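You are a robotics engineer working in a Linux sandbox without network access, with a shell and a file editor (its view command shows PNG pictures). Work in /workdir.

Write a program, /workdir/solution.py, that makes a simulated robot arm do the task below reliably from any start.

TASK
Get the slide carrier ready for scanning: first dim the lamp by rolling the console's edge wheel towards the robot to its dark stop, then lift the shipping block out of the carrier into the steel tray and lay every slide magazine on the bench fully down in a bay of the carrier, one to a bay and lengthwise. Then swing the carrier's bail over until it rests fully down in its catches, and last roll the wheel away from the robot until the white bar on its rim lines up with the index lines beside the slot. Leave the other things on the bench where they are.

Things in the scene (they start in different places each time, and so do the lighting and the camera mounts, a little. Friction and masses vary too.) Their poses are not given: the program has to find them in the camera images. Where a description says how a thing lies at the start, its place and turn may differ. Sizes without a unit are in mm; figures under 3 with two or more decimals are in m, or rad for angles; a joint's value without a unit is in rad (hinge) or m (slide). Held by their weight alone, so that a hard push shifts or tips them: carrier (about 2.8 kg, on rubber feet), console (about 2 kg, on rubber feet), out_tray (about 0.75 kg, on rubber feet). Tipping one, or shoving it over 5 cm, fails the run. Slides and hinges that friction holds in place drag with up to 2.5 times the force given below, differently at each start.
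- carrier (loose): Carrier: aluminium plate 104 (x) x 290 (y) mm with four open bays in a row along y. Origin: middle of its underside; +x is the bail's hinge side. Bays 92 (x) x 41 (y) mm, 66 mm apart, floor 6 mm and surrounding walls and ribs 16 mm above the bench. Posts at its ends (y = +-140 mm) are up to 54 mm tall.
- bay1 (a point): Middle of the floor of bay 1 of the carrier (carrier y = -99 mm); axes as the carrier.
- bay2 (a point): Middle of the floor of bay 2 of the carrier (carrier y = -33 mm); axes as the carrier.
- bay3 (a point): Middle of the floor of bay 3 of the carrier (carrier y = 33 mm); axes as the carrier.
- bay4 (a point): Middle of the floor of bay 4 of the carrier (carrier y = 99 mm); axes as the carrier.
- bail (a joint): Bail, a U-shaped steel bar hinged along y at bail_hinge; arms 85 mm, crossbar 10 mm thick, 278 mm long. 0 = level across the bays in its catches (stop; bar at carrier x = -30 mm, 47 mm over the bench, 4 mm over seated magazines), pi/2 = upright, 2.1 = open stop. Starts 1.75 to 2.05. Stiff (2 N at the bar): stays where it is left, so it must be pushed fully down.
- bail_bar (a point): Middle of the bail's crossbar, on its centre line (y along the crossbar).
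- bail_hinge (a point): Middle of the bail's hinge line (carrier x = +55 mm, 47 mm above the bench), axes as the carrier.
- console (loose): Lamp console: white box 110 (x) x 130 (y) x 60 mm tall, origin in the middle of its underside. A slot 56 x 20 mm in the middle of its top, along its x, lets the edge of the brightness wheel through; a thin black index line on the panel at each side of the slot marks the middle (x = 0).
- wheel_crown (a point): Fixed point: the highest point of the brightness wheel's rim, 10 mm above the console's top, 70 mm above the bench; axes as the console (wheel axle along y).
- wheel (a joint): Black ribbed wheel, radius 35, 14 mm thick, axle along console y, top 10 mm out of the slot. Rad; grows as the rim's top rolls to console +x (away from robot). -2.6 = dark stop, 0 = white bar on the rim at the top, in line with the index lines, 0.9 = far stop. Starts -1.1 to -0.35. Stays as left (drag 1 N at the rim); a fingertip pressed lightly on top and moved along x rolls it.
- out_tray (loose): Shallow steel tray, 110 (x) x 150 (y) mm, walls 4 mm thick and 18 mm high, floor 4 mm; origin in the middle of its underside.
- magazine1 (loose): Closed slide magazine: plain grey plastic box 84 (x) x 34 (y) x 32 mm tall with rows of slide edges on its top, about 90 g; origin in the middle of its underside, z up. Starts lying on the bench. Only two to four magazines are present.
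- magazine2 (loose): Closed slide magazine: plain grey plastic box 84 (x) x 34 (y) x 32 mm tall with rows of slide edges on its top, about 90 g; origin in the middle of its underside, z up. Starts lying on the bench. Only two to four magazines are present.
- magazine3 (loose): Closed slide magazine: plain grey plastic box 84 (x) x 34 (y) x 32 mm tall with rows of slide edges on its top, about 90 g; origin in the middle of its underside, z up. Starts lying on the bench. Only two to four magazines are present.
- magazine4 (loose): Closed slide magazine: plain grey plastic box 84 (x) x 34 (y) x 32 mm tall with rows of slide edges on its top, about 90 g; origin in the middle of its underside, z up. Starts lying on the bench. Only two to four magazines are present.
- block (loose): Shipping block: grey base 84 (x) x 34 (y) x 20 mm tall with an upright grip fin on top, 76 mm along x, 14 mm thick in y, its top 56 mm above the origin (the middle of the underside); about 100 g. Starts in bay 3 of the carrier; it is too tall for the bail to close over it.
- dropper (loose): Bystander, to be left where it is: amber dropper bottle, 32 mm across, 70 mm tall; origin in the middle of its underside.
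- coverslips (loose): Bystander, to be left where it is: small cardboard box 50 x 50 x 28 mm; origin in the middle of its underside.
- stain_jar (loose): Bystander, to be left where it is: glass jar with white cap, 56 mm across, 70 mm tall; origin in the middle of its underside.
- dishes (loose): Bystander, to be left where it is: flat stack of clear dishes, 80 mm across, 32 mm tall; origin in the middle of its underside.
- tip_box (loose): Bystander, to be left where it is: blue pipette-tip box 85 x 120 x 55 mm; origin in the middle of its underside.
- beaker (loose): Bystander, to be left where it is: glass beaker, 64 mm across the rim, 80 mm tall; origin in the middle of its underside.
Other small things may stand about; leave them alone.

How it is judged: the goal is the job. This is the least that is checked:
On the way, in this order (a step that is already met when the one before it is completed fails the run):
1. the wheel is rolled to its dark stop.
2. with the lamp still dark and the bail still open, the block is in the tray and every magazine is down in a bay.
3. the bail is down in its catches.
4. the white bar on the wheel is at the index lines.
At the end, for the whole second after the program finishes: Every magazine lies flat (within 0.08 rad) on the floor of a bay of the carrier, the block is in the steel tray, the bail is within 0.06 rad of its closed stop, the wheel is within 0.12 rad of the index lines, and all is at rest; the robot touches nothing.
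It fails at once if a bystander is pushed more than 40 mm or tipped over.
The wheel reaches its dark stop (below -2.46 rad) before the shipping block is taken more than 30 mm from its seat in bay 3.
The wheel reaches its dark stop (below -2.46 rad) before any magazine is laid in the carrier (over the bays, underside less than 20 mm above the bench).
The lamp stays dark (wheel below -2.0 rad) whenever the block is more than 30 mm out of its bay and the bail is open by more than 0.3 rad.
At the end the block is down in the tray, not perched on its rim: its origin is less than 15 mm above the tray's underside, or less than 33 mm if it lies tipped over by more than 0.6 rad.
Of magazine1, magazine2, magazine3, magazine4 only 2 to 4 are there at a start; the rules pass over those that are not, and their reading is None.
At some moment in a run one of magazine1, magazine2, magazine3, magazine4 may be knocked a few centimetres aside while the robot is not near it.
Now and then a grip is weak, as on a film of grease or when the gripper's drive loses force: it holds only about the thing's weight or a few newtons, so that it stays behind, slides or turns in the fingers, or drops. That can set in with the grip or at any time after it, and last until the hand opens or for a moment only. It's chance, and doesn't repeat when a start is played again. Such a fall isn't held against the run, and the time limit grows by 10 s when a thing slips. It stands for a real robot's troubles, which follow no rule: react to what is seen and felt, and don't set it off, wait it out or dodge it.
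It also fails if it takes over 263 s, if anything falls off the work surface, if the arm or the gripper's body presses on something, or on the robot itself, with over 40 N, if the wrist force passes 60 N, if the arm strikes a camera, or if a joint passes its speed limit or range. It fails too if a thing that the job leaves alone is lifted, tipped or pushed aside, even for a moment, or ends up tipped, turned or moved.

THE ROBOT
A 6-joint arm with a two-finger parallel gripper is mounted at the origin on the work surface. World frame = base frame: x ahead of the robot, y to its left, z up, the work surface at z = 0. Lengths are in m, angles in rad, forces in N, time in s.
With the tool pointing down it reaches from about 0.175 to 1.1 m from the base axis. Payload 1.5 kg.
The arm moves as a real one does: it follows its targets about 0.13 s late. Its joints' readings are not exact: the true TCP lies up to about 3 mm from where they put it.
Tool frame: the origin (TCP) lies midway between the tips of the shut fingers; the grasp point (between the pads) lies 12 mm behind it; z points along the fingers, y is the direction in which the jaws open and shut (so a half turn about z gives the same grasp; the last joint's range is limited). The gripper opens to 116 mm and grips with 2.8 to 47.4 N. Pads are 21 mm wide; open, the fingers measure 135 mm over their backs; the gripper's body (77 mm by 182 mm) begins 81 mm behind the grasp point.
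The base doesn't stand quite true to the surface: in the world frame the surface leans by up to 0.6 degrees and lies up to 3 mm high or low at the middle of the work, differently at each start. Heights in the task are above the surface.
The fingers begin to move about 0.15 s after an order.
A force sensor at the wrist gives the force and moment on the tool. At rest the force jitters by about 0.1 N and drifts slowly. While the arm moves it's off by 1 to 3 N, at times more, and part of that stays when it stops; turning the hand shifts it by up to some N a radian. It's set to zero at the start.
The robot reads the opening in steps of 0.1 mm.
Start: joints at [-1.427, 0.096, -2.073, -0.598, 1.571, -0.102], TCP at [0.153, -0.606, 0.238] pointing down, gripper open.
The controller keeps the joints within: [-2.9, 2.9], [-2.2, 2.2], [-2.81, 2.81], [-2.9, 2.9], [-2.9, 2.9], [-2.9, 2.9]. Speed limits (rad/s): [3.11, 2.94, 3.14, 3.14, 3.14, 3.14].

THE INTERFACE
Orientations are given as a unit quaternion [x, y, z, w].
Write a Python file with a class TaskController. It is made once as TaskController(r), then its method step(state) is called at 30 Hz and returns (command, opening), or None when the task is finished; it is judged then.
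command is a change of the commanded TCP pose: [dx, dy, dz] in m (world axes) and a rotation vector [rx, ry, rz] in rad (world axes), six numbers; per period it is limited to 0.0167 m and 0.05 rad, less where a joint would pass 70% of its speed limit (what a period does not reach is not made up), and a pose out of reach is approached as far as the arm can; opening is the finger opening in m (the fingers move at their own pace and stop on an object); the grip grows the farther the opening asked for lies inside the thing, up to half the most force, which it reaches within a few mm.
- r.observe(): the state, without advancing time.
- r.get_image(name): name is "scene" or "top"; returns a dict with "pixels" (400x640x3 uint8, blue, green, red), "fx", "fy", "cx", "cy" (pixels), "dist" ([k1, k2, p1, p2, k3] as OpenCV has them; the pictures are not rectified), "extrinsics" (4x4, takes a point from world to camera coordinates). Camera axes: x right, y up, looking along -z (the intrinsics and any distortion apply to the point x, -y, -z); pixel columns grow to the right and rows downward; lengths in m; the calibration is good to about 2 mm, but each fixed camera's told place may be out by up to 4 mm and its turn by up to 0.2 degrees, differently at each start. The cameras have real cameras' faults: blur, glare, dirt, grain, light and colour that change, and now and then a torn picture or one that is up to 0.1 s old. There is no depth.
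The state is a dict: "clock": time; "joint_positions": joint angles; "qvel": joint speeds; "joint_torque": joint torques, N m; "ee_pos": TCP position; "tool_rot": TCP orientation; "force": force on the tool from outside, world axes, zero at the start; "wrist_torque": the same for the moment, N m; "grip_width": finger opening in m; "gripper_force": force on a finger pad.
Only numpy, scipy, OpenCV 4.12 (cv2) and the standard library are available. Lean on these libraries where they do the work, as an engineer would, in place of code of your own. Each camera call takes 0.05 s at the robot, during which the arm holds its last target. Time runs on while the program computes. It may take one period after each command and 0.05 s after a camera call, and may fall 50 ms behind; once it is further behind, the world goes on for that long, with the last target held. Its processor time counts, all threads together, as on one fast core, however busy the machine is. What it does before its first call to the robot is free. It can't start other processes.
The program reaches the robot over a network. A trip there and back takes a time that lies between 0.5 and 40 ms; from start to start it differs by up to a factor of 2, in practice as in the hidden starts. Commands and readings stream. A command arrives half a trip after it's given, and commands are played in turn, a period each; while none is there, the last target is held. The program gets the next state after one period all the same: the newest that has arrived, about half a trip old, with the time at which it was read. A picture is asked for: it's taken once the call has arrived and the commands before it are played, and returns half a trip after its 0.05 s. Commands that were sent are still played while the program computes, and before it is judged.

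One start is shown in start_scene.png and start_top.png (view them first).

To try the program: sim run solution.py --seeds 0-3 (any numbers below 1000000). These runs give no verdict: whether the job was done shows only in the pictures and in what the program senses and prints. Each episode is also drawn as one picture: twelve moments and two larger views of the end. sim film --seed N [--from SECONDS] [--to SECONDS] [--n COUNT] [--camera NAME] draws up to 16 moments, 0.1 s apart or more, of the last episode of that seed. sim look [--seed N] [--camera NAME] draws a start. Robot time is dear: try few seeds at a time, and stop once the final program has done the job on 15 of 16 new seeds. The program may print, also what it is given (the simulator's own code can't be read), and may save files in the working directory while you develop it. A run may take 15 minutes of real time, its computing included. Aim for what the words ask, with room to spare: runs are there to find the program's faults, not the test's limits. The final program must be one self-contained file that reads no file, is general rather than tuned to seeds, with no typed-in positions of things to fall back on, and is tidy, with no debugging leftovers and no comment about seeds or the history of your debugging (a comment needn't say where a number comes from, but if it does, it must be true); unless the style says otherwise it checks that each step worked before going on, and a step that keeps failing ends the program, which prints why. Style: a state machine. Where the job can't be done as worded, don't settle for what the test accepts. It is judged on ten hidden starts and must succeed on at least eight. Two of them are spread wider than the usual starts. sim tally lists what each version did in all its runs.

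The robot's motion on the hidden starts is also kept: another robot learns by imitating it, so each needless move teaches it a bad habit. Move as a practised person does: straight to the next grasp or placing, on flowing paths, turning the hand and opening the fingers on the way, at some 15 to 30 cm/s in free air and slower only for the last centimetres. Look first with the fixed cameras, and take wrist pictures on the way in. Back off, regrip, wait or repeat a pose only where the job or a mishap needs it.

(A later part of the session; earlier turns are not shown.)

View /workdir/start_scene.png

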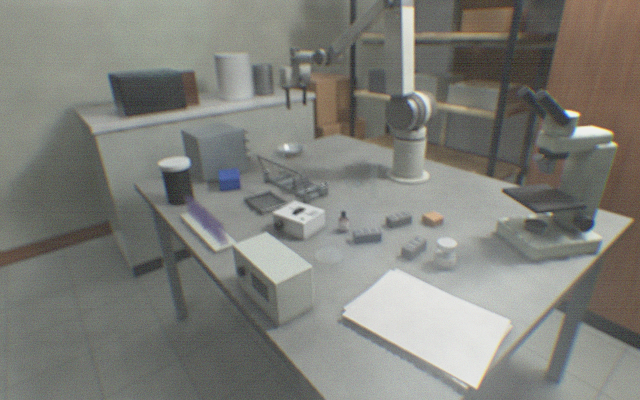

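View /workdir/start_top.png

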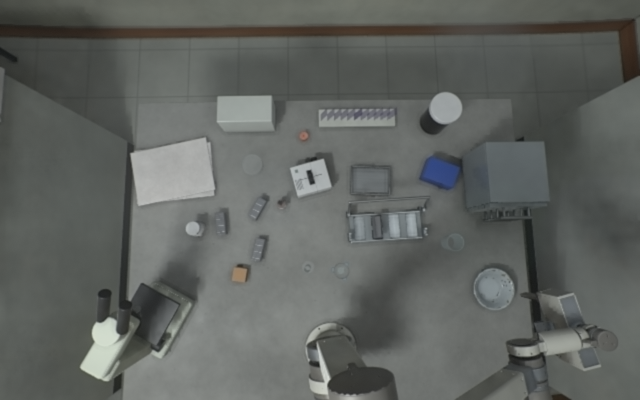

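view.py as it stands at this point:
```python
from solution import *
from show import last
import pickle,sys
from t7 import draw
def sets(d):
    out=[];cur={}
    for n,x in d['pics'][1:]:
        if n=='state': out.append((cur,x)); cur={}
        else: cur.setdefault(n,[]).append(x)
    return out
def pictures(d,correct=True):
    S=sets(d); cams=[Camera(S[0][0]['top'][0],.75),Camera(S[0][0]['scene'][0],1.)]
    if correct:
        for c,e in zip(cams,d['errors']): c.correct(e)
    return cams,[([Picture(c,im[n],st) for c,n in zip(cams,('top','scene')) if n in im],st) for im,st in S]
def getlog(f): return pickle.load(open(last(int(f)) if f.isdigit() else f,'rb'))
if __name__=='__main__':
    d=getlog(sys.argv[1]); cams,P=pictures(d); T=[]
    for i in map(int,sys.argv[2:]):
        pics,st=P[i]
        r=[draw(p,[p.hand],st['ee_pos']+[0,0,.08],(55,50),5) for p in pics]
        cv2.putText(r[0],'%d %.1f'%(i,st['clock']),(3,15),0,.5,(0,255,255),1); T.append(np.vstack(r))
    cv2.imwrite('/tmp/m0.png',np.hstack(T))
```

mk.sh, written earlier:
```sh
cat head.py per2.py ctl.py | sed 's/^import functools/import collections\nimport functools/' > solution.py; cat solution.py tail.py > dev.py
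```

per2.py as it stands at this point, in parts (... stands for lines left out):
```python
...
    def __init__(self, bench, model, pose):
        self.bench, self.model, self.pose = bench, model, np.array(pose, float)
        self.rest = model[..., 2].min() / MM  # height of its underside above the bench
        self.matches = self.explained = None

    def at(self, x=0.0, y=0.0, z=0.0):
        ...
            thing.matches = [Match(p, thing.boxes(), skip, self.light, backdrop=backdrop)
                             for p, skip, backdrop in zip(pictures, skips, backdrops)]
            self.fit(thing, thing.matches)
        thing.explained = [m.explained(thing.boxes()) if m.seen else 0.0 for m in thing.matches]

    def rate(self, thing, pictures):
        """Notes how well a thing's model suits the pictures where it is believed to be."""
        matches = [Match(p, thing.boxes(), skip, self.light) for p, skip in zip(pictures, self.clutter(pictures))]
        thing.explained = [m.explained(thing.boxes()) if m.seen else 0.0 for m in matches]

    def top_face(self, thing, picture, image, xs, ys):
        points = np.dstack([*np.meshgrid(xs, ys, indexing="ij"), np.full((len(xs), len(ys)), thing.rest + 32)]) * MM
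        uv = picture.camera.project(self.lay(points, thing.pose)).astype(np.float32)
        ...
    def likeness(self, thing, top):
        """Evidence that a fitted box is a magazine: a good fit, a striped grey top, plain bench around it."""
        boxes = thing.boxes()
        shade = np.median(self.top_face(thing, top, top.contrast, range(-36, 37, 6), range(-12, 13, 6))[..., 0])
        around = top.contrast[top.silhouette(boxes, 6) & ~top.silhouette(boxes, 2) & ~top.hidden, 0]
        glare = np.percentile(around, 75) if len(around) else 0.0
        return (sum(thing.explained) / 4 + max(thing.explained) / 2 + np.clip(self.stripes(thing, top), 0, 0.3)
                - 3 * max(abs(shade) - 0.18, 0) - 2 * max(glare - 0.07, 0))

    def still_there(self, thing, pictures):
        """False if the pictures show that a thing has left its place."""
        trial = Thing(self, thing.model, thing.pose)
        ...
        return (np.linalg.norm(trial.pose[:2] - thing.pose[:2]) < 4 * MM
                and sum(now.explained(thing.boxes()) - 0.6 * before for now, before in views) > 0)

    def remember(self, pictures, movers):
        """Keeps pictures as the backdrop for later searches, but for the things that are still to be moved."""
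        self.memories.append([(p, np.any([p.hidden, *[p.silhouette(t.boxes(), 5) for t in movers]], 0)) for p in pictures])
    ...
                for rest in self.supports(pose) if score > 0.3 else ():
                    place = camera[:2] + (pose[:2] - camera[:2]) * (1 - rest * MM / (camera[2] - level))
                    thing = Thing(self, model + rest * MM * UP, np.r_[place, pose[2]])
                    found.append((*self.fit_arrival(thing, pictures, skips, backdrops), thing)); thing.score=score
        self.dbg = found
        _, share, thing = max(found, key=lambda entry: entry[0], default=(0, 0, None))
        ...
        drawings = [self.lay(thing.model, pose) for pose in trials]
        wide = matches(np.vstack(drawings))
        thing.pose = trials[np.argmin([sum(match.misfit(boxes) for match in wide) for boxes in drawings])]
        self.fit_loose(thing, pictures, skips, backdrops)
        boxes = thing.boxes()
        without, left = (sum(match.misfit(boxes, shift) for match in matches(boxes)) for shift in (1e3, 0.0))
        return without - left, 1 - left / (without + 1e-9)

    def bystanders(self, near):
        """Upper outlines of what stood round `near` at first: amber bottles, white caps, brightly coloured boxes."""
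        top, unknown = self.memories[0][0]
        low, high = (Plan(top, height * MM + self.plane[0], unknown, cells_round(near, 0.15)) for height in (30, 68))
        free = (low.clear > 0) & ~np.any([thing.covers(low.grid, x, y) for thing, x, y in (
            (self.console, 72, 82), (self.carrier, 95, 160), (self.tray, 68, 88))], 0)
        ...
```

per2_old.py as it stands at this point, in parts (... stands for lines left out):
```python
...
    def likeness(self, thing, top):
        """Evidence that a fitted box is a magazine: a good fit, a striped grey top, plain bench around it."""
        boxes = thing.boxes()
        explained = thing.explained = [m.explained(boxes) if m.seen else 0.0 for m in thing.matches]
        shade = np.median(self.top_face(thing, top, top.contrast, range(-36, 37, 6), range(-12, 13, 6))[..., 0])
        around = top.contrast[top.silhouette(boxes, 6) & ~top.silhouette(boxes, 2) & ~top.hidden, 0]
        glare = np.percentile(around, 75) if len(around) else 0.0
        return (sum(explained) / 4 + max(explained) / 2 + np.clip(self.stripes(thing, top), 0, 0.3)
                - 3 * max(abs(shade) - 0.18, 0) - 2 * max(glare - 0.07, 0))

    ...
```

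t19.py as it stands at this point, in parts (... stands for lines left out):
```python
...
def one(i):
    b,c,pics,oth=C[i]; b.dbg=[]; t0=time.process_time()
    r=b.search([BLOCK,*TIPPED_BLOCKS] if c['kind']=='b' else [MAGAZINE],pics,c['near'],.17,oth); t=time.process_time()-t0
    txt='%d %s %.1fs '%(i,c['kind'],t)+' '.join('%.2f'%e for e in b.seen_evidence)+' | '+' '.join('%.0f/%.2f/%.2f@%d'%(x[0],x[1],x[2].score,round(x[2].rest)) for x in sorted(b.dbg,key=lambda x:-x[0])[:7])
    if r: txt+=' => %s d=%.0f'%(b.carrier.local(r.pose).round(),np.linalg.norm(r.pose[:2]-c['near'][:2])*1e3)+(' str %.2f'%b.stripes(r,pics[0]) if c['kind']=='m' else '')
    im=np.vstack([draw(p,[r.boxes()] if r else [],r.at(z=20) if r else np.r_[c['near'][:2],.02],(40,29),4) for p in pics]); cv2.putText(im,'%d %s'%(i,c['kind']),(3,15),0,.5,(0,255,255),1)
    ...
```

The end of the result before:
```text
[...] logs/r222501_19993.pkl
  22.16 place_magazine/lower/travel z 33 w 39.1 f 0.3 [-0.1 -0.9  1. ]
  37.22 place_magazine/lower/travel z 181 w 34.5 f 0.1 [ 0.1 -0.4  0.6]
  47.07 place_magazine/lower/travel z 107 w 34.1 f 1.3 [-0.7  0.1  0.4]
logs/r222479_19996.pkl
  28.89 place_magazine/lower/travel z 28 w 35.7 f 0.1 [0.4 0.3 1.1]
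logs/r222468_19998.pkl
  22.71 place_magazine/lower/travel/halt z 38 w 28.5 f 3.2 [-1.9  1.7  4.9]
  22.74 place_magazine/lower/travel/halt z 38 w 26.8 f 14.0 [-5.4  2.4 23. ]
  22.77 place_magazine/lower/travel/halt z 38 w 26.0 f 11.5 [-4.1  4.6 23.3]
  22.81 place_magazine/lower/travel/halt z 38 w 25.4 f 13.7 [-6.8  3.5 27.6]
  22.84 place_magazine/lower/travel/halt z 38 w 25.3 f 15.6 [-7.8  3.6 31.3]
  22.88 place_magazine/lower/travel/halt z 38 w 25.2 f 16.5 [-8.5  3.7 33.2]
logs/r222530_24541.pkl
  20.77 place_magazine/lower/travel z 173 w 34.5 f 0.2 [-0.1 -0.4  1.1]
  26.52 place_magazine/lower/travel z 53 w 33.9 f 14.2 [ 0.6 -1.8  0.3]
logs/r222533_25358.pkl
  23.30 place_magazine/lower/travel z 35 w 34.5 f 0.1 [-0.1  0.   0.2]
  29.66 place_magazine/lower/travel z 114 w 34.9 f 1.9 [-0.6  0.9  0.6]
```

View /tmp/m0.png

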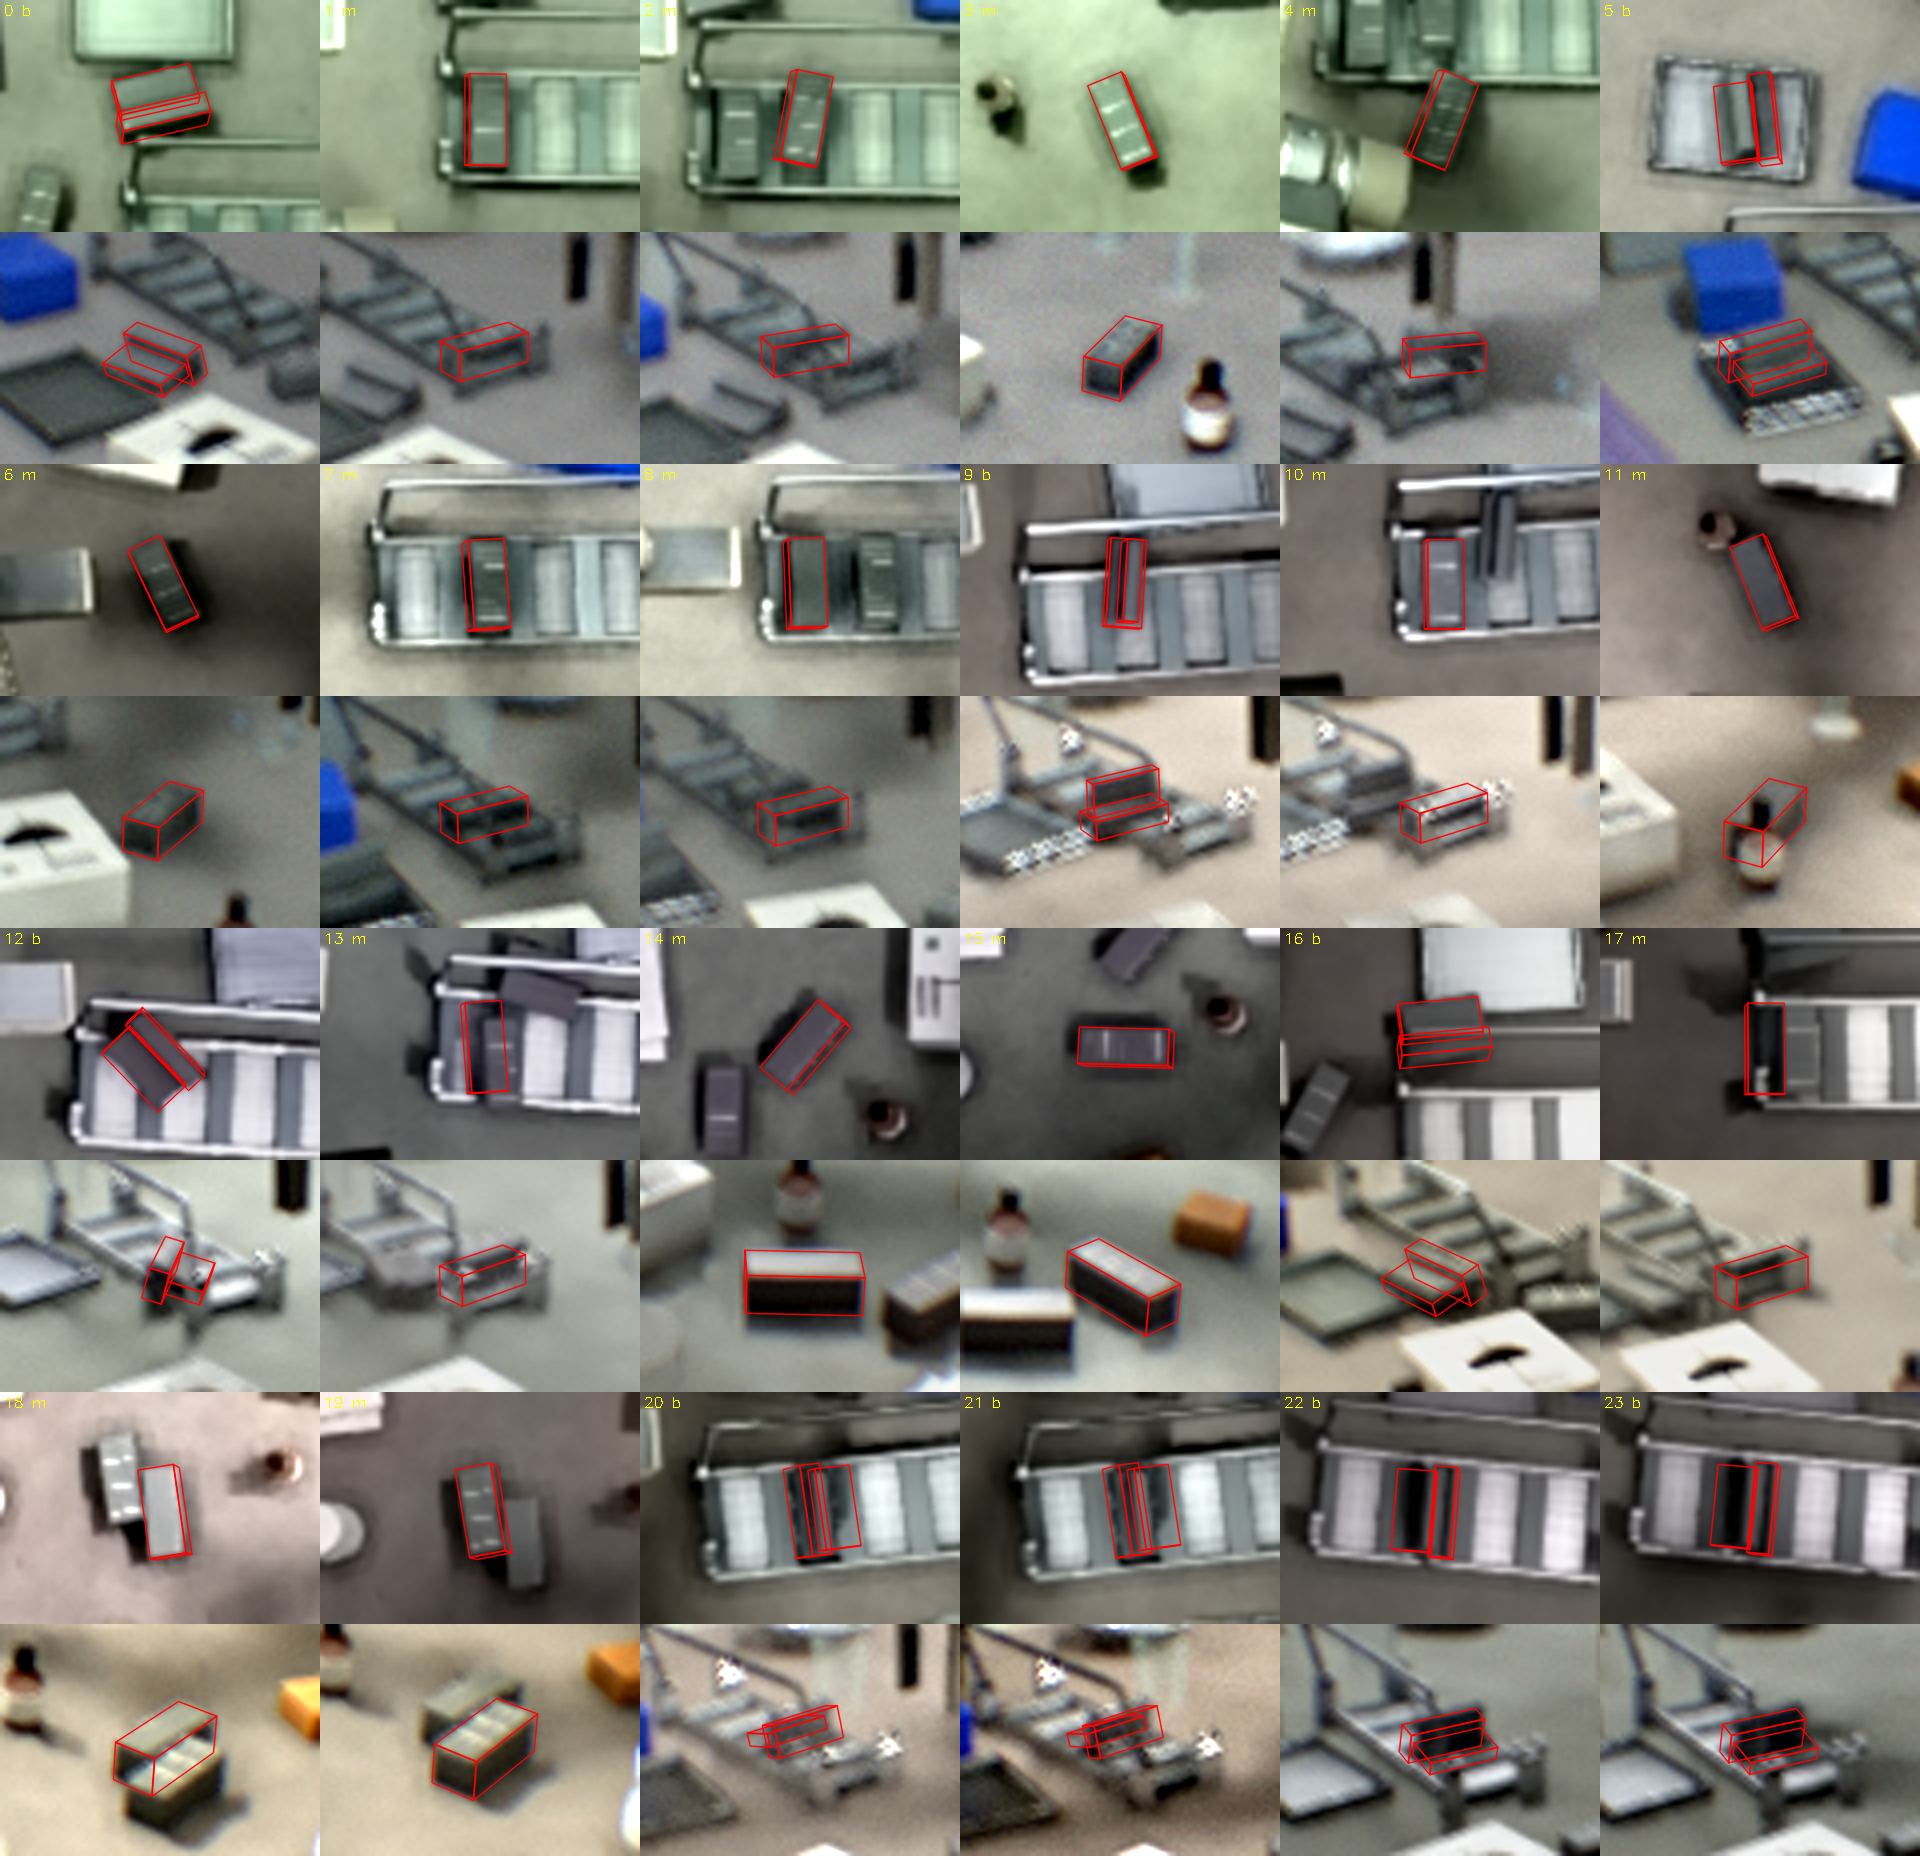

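```bash
cd /workdir && python3 - <<'E'
def between(a,b,new):
    global s
    i=s.index(a); j=s.index(b,i); s=s[:i]+new+s[j:]
def rep(a,b):
    global s
    assert a in s,a
    s=s.replace(a,b,1)
s=open('per2.py').read()
between('                    found.append((*self.fit_arrival','    def bystanders','''                    self.fit_loose(thing, pictures, skips, backdrops)
                    without, left = (sum(m.misfit(thing.boxes(), shift) for m in thing.matches if m.seen) for shift in (1e3, 0.0))
                    thing.score=score
                    if left < 0.7 * without:
                        found.append((score * np.sqrt(without - left) * (1 - left / without), 1 - left / without, thing))
        self.dbg = found
        return max(found, key=lambda entry: entry[0])[2] if found else None

''')
rep('''        thing.explained = [m.explained(thing.boxes()) if m.seen else 0.0 for m in thing.matches]

''','''        thing.pictures = pictures

''')
between('    def rate(','    def top_face','')
rep("self.matches = self.explained = None","self.pictures = self.matches = None  # in which it was found")
rep('''        shade = np.median(self.top_face''','''        explained = [m.explained(boxes) if m.seen else 0.0 for m in thing.matches]
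        shade = np.median(self.top_face''')
rep('sum(thing.explained) / 4 + max(thing.explained) / 2','sum(explained) / 4 + max(explained) / 2')
between('    def still_there(','    def remember(','''    def sameness(self, thing, pictures):
        """How well the pictures agree, where the thing lay, with those it was found in; None if it is hidden."""
        scores = []
        for before, now in zip(thing.pictures, pictures):
            patch = now.silhouette(thing.boxes(), 2)
            clear = patch & ~now.hidden & ~before.hidden
            if np.count_nonzero(clear) > 0.6 * np.count_nonzero(patch):
                x, y, w, h = cv2.boundingRect(patch.view(np.uint8))
                window = np.s_[max(y - 8, 0):y + h + 8, max(x - 8, 0):x + w + 8]
                grey = [np.log(picture.pixels[window].mean(2) + 10) for picture in (before, now)]
                detail = [(cv2.GaussianBlur(g, (0, 0), 0.9) - cv2.GaussianBlur(g, (0, 0), 3))[clear[window]] for g in grey]
                scores.append(np.corrcoef(*detail)[0, 1])
        return scores

''')
open('per2.py','w').write(s)
E
sh mk.sh; sed -i "s/'%.0f\/%.2f\/%.2f@%d'/'%.1f\/%.2f\/%.2f@%d'/" t19.py; cat > t20.py <<'E'
from view import *
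import glob
np.set_printoptions(precision=2,suppress=True,linewidth=220)
for f in sorted(glob.glob('logs/r2*.pkl'))[1:]:
    d=getlog(f); cams,P=pictures(d); b=Bench(cams); b.plane=d['plane']
    T=[Thing(b,m,p) for m,p in zip([CONSOLE,CARRIER,TRAY]+[MAGAZINE]*9,d['poses'])]
    blk=Thing(b,BLOCK+6*MM*UP,np.r_[T[1].at(0,33)[:2],T[1].pose[2]]); print(f)
    for t in [blk]+T[3:]:
        t.pictures=P[0][0]
        print('   ','B' if t is blk else 'm',' | '.join(' '.join('%.2f'%x for x in b.sameness(t,p)) for p,s in P[1:8] if len(p)==2))
E
export OMP_NUM_THREADS=1 OPENBLAS_NUM_THREADS=1; python3 t19.py; python3 t20.py
```

View /tmp/m0.png

```text
0 b 0.6s  | 2.1/0.78/0.60@0 1.5/0.64/0.66@0 1.3/0.58/0.61@0 1.1/0.55/0.60@8 0.9/0.44/0.60@0 0.4/0.40/0.30@0 0.3/0.37/0.30@8 => [125. 107.] d=62
1 m 0.5s 1.33 0.75 | 0.4/0.34/0.55@11 0.3/0.30/0.55@16 => [  1. 102.] d=4 str 0.41
2 m 0.6s 1.25 0.66 | 0.8/0.55/0.53@16 0.7/0.55/0.53@16 0.7/0.53/0.53@6 0.7/0.53/0.53@6 0.7/0.53/0.53@11 0.7/0.53/0.53@11 => [17. 38.] d=19 str 0.36
3 m 0.2s 1.91 0.48 0.17 |  => [ 34. 422.] d=105 str 0.35
4 m 0.6s 0.69 | 0.5/0.41/0.46@0 => [-88.  26.] d=119 str 0.24
5 b 1.0s  | 1.4/0.67/0.56@11 1.4/0.65/0.56@4 1.3/0.67/0.51@4 1.3/0.64/0.56@18 1.3/0.66/0.51@11 1.2/0.71/0.48@4 1.2/0.71/0.48@11 => [192.  90.] d=17
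6 m 0.2s 1.75 1.08 |  => [-12. 344.] d=123 str 0.37
7 m 0.5s 1.01 | 0.8/0.54/0.50@6 0.6/0.48/0.50@11 0.4/0.37/0.50@16 => [ 1. 35.] d=3 str 0.61
8 m 0.4s 1.03 | 0.8/0.42/0.63@6 0.7/0.39/0.63@11 0.6/0.36/0.63@16 => [ -5. 101.] d=114 str 0.13
9 b 0.9s  | 2.6/0.76/0.61@16 2.6/0.74/0.61@11 2.4/0.70/0.61@6 1.5/0.64/0.47@16 1.2/0.56/0.47@11 1.1/0.54/0.45@16 0.9/0.48/0.47@6 => [40. 43.] d=92
10 m 0.6s 0.76 0.74 0.81 | 0.8/0.39/0.76@6 0.7/0.38/0.68@6 0.6/0.31/0.76@11 => [-1. 97.] d=5 str 0.42
11 m 0.2s 1.46 1.05 |  => [ 91. 435.] d=50 str -0.01
12 b 1.0s  | 1.5/0.70/0.41@16 1.5/0.68/0.41@11 1.4/0.65/0.41@6 1.2/0.60/0.40@6 1.2/0.59/0.40@16 1.1/0.58/0.40@11 1.1/0.57/0.43@0 => [43. 58.] d=104
13 m 0.5s 0.94 1.02 0.97 | 1.8/0.51/0.80@16 1.5/0.46/0.80@6 1.4/0.43/0.80@11 1.2/0.48/0.60@6 1.2/0.48/0.60@11 1.1/0.47/0.60@16 => [-2. 94.] d=7 str -0.04
14 m 0.1s 1.71 |  => [140. 530.] d=71 str 0.01
15 m 0.2s 2.01 0.94 1.23 |  => [ 40. 536.] d=168 str 0.49
16 b 0.8s  | 1.6/0.67/0.55@8 1.5/0.64/0.55@0 1.4/0.65/0.51@8 1.2/0.57/0.51@0 1.1/0.62/0.42@8 1.1/0.60/0.47@11 1.1/0.56/0.47@4 => [118. 103.] d=86
17 m 0.5s 0.76 0.76 | 1.5/0.56/0.77@6 1.0/0.45/0.77@11 0.5/0.43/0.34@6 => [ -0. 101.] d=4 str 0.23
18 m 0.4s 1.34 | 1.4/0.82/0.58@0 0.1/0.47/0.36@0 => [ 23. 519.] d=130 str 0.05
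19 m 0.2s 1.84 1.27 -0.40 |  => [ 54. 559.] d=4 str 0.40
20 b 0.9s  | 2.2/0.64/0.83@6 2.1/0.62/0.83@11 1.9/0.58/0.83@16 1.7/0.65/0.52@16 1.6/0.63/0.52@11 1.4/0.59/0.52@6 1.2/0.55/0.51@6 => [ 0. 35.] d=2
21 b 0.9s  | 1.7/0.59/0.79@6 1.6/0.55/0.79@11 1.5/0.60/0.55@16 1.5/0.59/0.55@11 1.4/0.51/0.79@16 1.4/0.58/0.55@6 1.2/0.55/0.52@11 => [ 0. 35.] d=2
22 b 1.1s  | 5.3/0.79/0.83@6 4.9/0.76/0.83@11 4.5/0.72/0.83@16 3.6/0.77/0.51@16 3.3/0.74/0.51@11 3.0/0.70/0.51@6 2.7/0.71/0.47@16 => [-0. 33.] d=0
23 b 1.0s  | 4.3/0.72/0.82@6 4.0/0.69/0.82@11 4.0/0.75/0.61@16 3.9/0.67/0.82@16 3.7/0.72/0.61@11 3.3/0.68/0.61@6 3.2/0.72/0.58@11 => [-1. 33.] d=2
logs/r220778_29067.pkl
    B 0.92
    m 0.70 0.91
    m 0.96
    m 0.82 0.96
    m 0.94 0.96
logs/r220803_29070.pkl
    B 0.97 | 0.98 | -0.10 0.50 | -0.10 |  | -0.12 0.46 | 0.64
    m 0.94 0.98 | 0.86 0.95 | 0.93 0.94 | 0.87 0.95 | 0.67 0.91 |  | 0.12 -0.32
    m 1.00 | 1.00 0.99 | 0.84 0.90 | 0.93 | -0.03 0.28 | -0.03 0.48 | -0.04 0.41
    m 0.83 0.96 | 1.00 1.00 | 0.04 0.92 | -0.05 0.93 | 0.04 0.91 | -0.05 0.89 | 0.04 0.91
logs/r220806_29066.pkl
    B 0.97 | 0.87 | 0.67 | 0.45 0.53 |  | 0.46 | 
    m 0.99 | 1.00 1.00 | 1.00 1.00 |  | 0.06 -0.16 | 0.19 | 0.04 0.04
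    m 1.00 1.00 | 1.00 1.00 | 1.00 1.00 | 1.00 1.00 | 1.00 1.00 | 0.99 0.99 | 1.00 1.00
    m 0.99 0.99 | 1.00 1.00 | 0.80 0.20 | -0.22 0.13 | -0.22 0.13 | 0.28 | 0.10 0.06
logs/r221265_1397.pkl
    B 0.95 | 0.89 | 0.56 | 0.13 0.46
    m 0.99 0.98 | 1.00 0.98 | 1.00 0.98 | 1.00 0.98
    m 0.48 | -0.00 0.50 | -0.00 0.47 | 0.47
logs/r221284_1400.pkl
    B 1.00 0.99 | 0.89 | -0.04 | -0.10 0.59 |  | -0.14 0.40 | 0.38
    m 0.93 0.94 | 0.38 -0.23 | 0.54 -0.43 |  | -0.19 0.11 | 0.05 | -0.20 0.13
    m 0.88 0.95 | 0.99 0.83 | 0.99 0.84 | 0.82 | 1.00 0.96 | 0.89 | 0.07 0.10
logs/r221288_1398.pkl
    B 1.00 | 0.89 | 0.24 0.26 | 0.24 0.32 | 0.19 | 0.27 0.23 | 
    m 0.99 0.99 | 0.98 0.96 | 0.92 0.99 | 0.79 0.96 | 0.82 0.96 |  | -0.31 0.34
    m 1.00 1.00 | 0.86 0.95 | 0.99 0.99 | 0.97 | -0.12 0.36 | 0.04 | 0.18 -0.02
    m 0.93 0.98 | 1.00 1.00 | 0.91 0.98 | 0.92 0.92 | 1.00 1.00 | 0.90 | 1.00 0.99
logs/r221997_6590.pkl
    B 0.94 | 0.90 | 0.52 | 0.18 0.47 |  | 0.13 0.45
    m 0.99 0.98 | 1.00 0.98 | 1.00 0.98 | 1.00 0.98 | 1.00 0.98 | 
    m 0.49 | 0.01 0.49 | -0.02 0.48 |  | 0.11 0.53 | 0.19
logs/r222008_6592.pkl
    B 1.00 | 0.88 | 0.24 0.27 | 0.24 0.32 |  | 0.25 0.24 | 
    m 0.99 0.99 | 0.98 0.96 | 0.92 0.99 | 0.82 0.97 | 0.84 0.96 |  | -0.30 0.33
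    m 1.00 1.00 | 0.87 0.95 | 0.99 0.99 | 0.96 | -0.13 0.34 | 0.09 | 0.17 0.03
    m 0.93 0.98 | 1.00 1.00 | 0.92 0.98 | 0.93 0.92 | 1.00 1.00 | 0.90 | 1.00 0.99
logs/r222020_6593.pkl
    B 1.00 0.99 | 0.88 | 0.01 0.59 | -0.12 0.58 | -0.12 0.58 |  | -0.13 0.51
    m 0.92 0.94 | 0.41 -0.23 | -0.27 | 0.49 -0.29 |  | -0.20 0.14 | 0.02
    m 0.87 0.94 | 0.99 0.83 | 0.82 | 0.96 0.81 | 0.75 | 1.00 0.96 | 0.89
logs/r222362_11860.pkl
    B 0.94 | 0.62 | 0.70 | 0.84 0.82 | 0.84 0.69 | 0.84 0.83 | 0.85 0.58
    m 0.95 | 1.00 0.99 | 1.00 0.98 | 0.97 | 1.00 0.99 | 0.97 | 1.00 0.95
    m 1.00 1.00 | 1.00 1.00 | 1.00 1.00 | 1.00 1.00 | 1.00 1.00 | 0.41 -0.22 | 0.42 -0.21
logs/r222367_11858.pkl
    B 1.00 | 0.89 | 0.93 | 0.88 0.99 | 0.84 0.97 | 0.88 0.99 | 0.84 0.97
    m 0.99 | 0.96 0.98 | 0.93 0.98 | 1.00 | 1.00 1.00 | 1.00 | 1.00 1.00
    m 1.00 1.00 | 0.97 0.99 | 0.92 0.97 | 0.94 0.97 | 1.00 1.00 | 0.94 0.97 | 1.00 1.00
logs/r222468_19998.pkl
    B 0.98 | 0.64 | 0.23 0.41 | 0.26 0.43 | 0.24 0.26 | 0.26 0.26 | 0.36 0.25
    m 1.00 0.99 | 1.00 1.00 | 0.97 0.98 | 0.88 | -0.06 0.34 | 0.38 | -0.07 0.35
    m 1.00 1.00 | 1.00 1.00 | 0.99 1.00 | 0.99 | 0.99 1.00 | 0.94 | 0.30 -0.10
logs/r222479_19996.pkl
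    B 0.82 | 0.89 | 0.24 0.57 | 0.28 0.56 | 0.27 0.58 | 0.27 0.58 | 0.51 0.63
    m 0.98 0.99 | 1.00 0.99 | 0.99 | 0.75 | 0.03 | 0.12 -0.14 | 0.26 0.09
    m 1.00 1.00 | 1.00 1.00 | 1.00 1.00 | 1.00 1.00 | 0.99 | 0.99 0.97 | 1.00 0.98
    m 0.99 0.99 | 1.00 1.00 | 0.99 1.00 | 0.98 0.99 | 0.99 | 0.60 | 0.28 0.22
logs/r222501_19993.pkl
    B 0.99 | 0.90 | 0.07 0.62 | 0.04 0.61 | 0.11 0.50 | 0.11 0.50 | 0.18 0.50
    m 1.00 0.99 | 1.00 1.00 | 1.00 | 1.00 1.00 | 1.00 | 0.85 | 0.22 0.03
    m 1.00 1.00 | 1.00 1.00 | 1.00 1.00 | 1.00 1.00 | 1.00 1.00 | 0.98 0.97 | 1.00 1.00
    m 1.00 1.00 | 1.00 1.00 | 1.00 1.00 | 1.00 1.00 | 1.00 1.00 | 1.00 1.00 | 0.42 0.71
    m 0.93 | 1.00 1.00 | 0.98 0.99 |  | 0.08 0.38 | 0.26 0.37 | 0.26
logs/r222530_24541.pkl
    B 1.00 | 0.80 | 0.17 0.10 | 0.17 0.11 | -0.14 -0.02 | -0.13 -0.01 | -0.13 -0.01
    m 0.99 | 0.95 0.98 | 0.89 0.97 |  | 0.17 |  | 0.15 0.34
    m 0.89 0.98 | 0.99 1.00 | 0.84 0.97 | 0.88 0.97 | 0.73 0.96 |  | 0.46 0.49
    m 0.92 0.98 | 0.98 0.99 | 0.95 0.97 | 0.84 0.96 | 0.83 0.94 | 0.82 | 0.96 0.89
logs/r222533_25358.pkl
    B 1.00 | 0.87 | 0.15 0.43 | 0.13 0.43 | 0.13 0.34 | 0.15 0.35 | 0.22 0.34
    m 0.97 | 0.99 0.96 | 0.99 1.00 | 0.95 | 0.14 0.71 | 0.01 0.71 | 0.75
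    m 0.89 0.94 | 1.00 1.00 | 0.89 0.96 | 0.93 0.91 | 0.91 0.95 |  | 0.48 -0.41
    m 0.87 0.94 | 1.00 1.00 | 0.99 0.99 | 1.00 1.00 | 0.99 0.98 | 1.00 0.97 | 0.83 0.82
```

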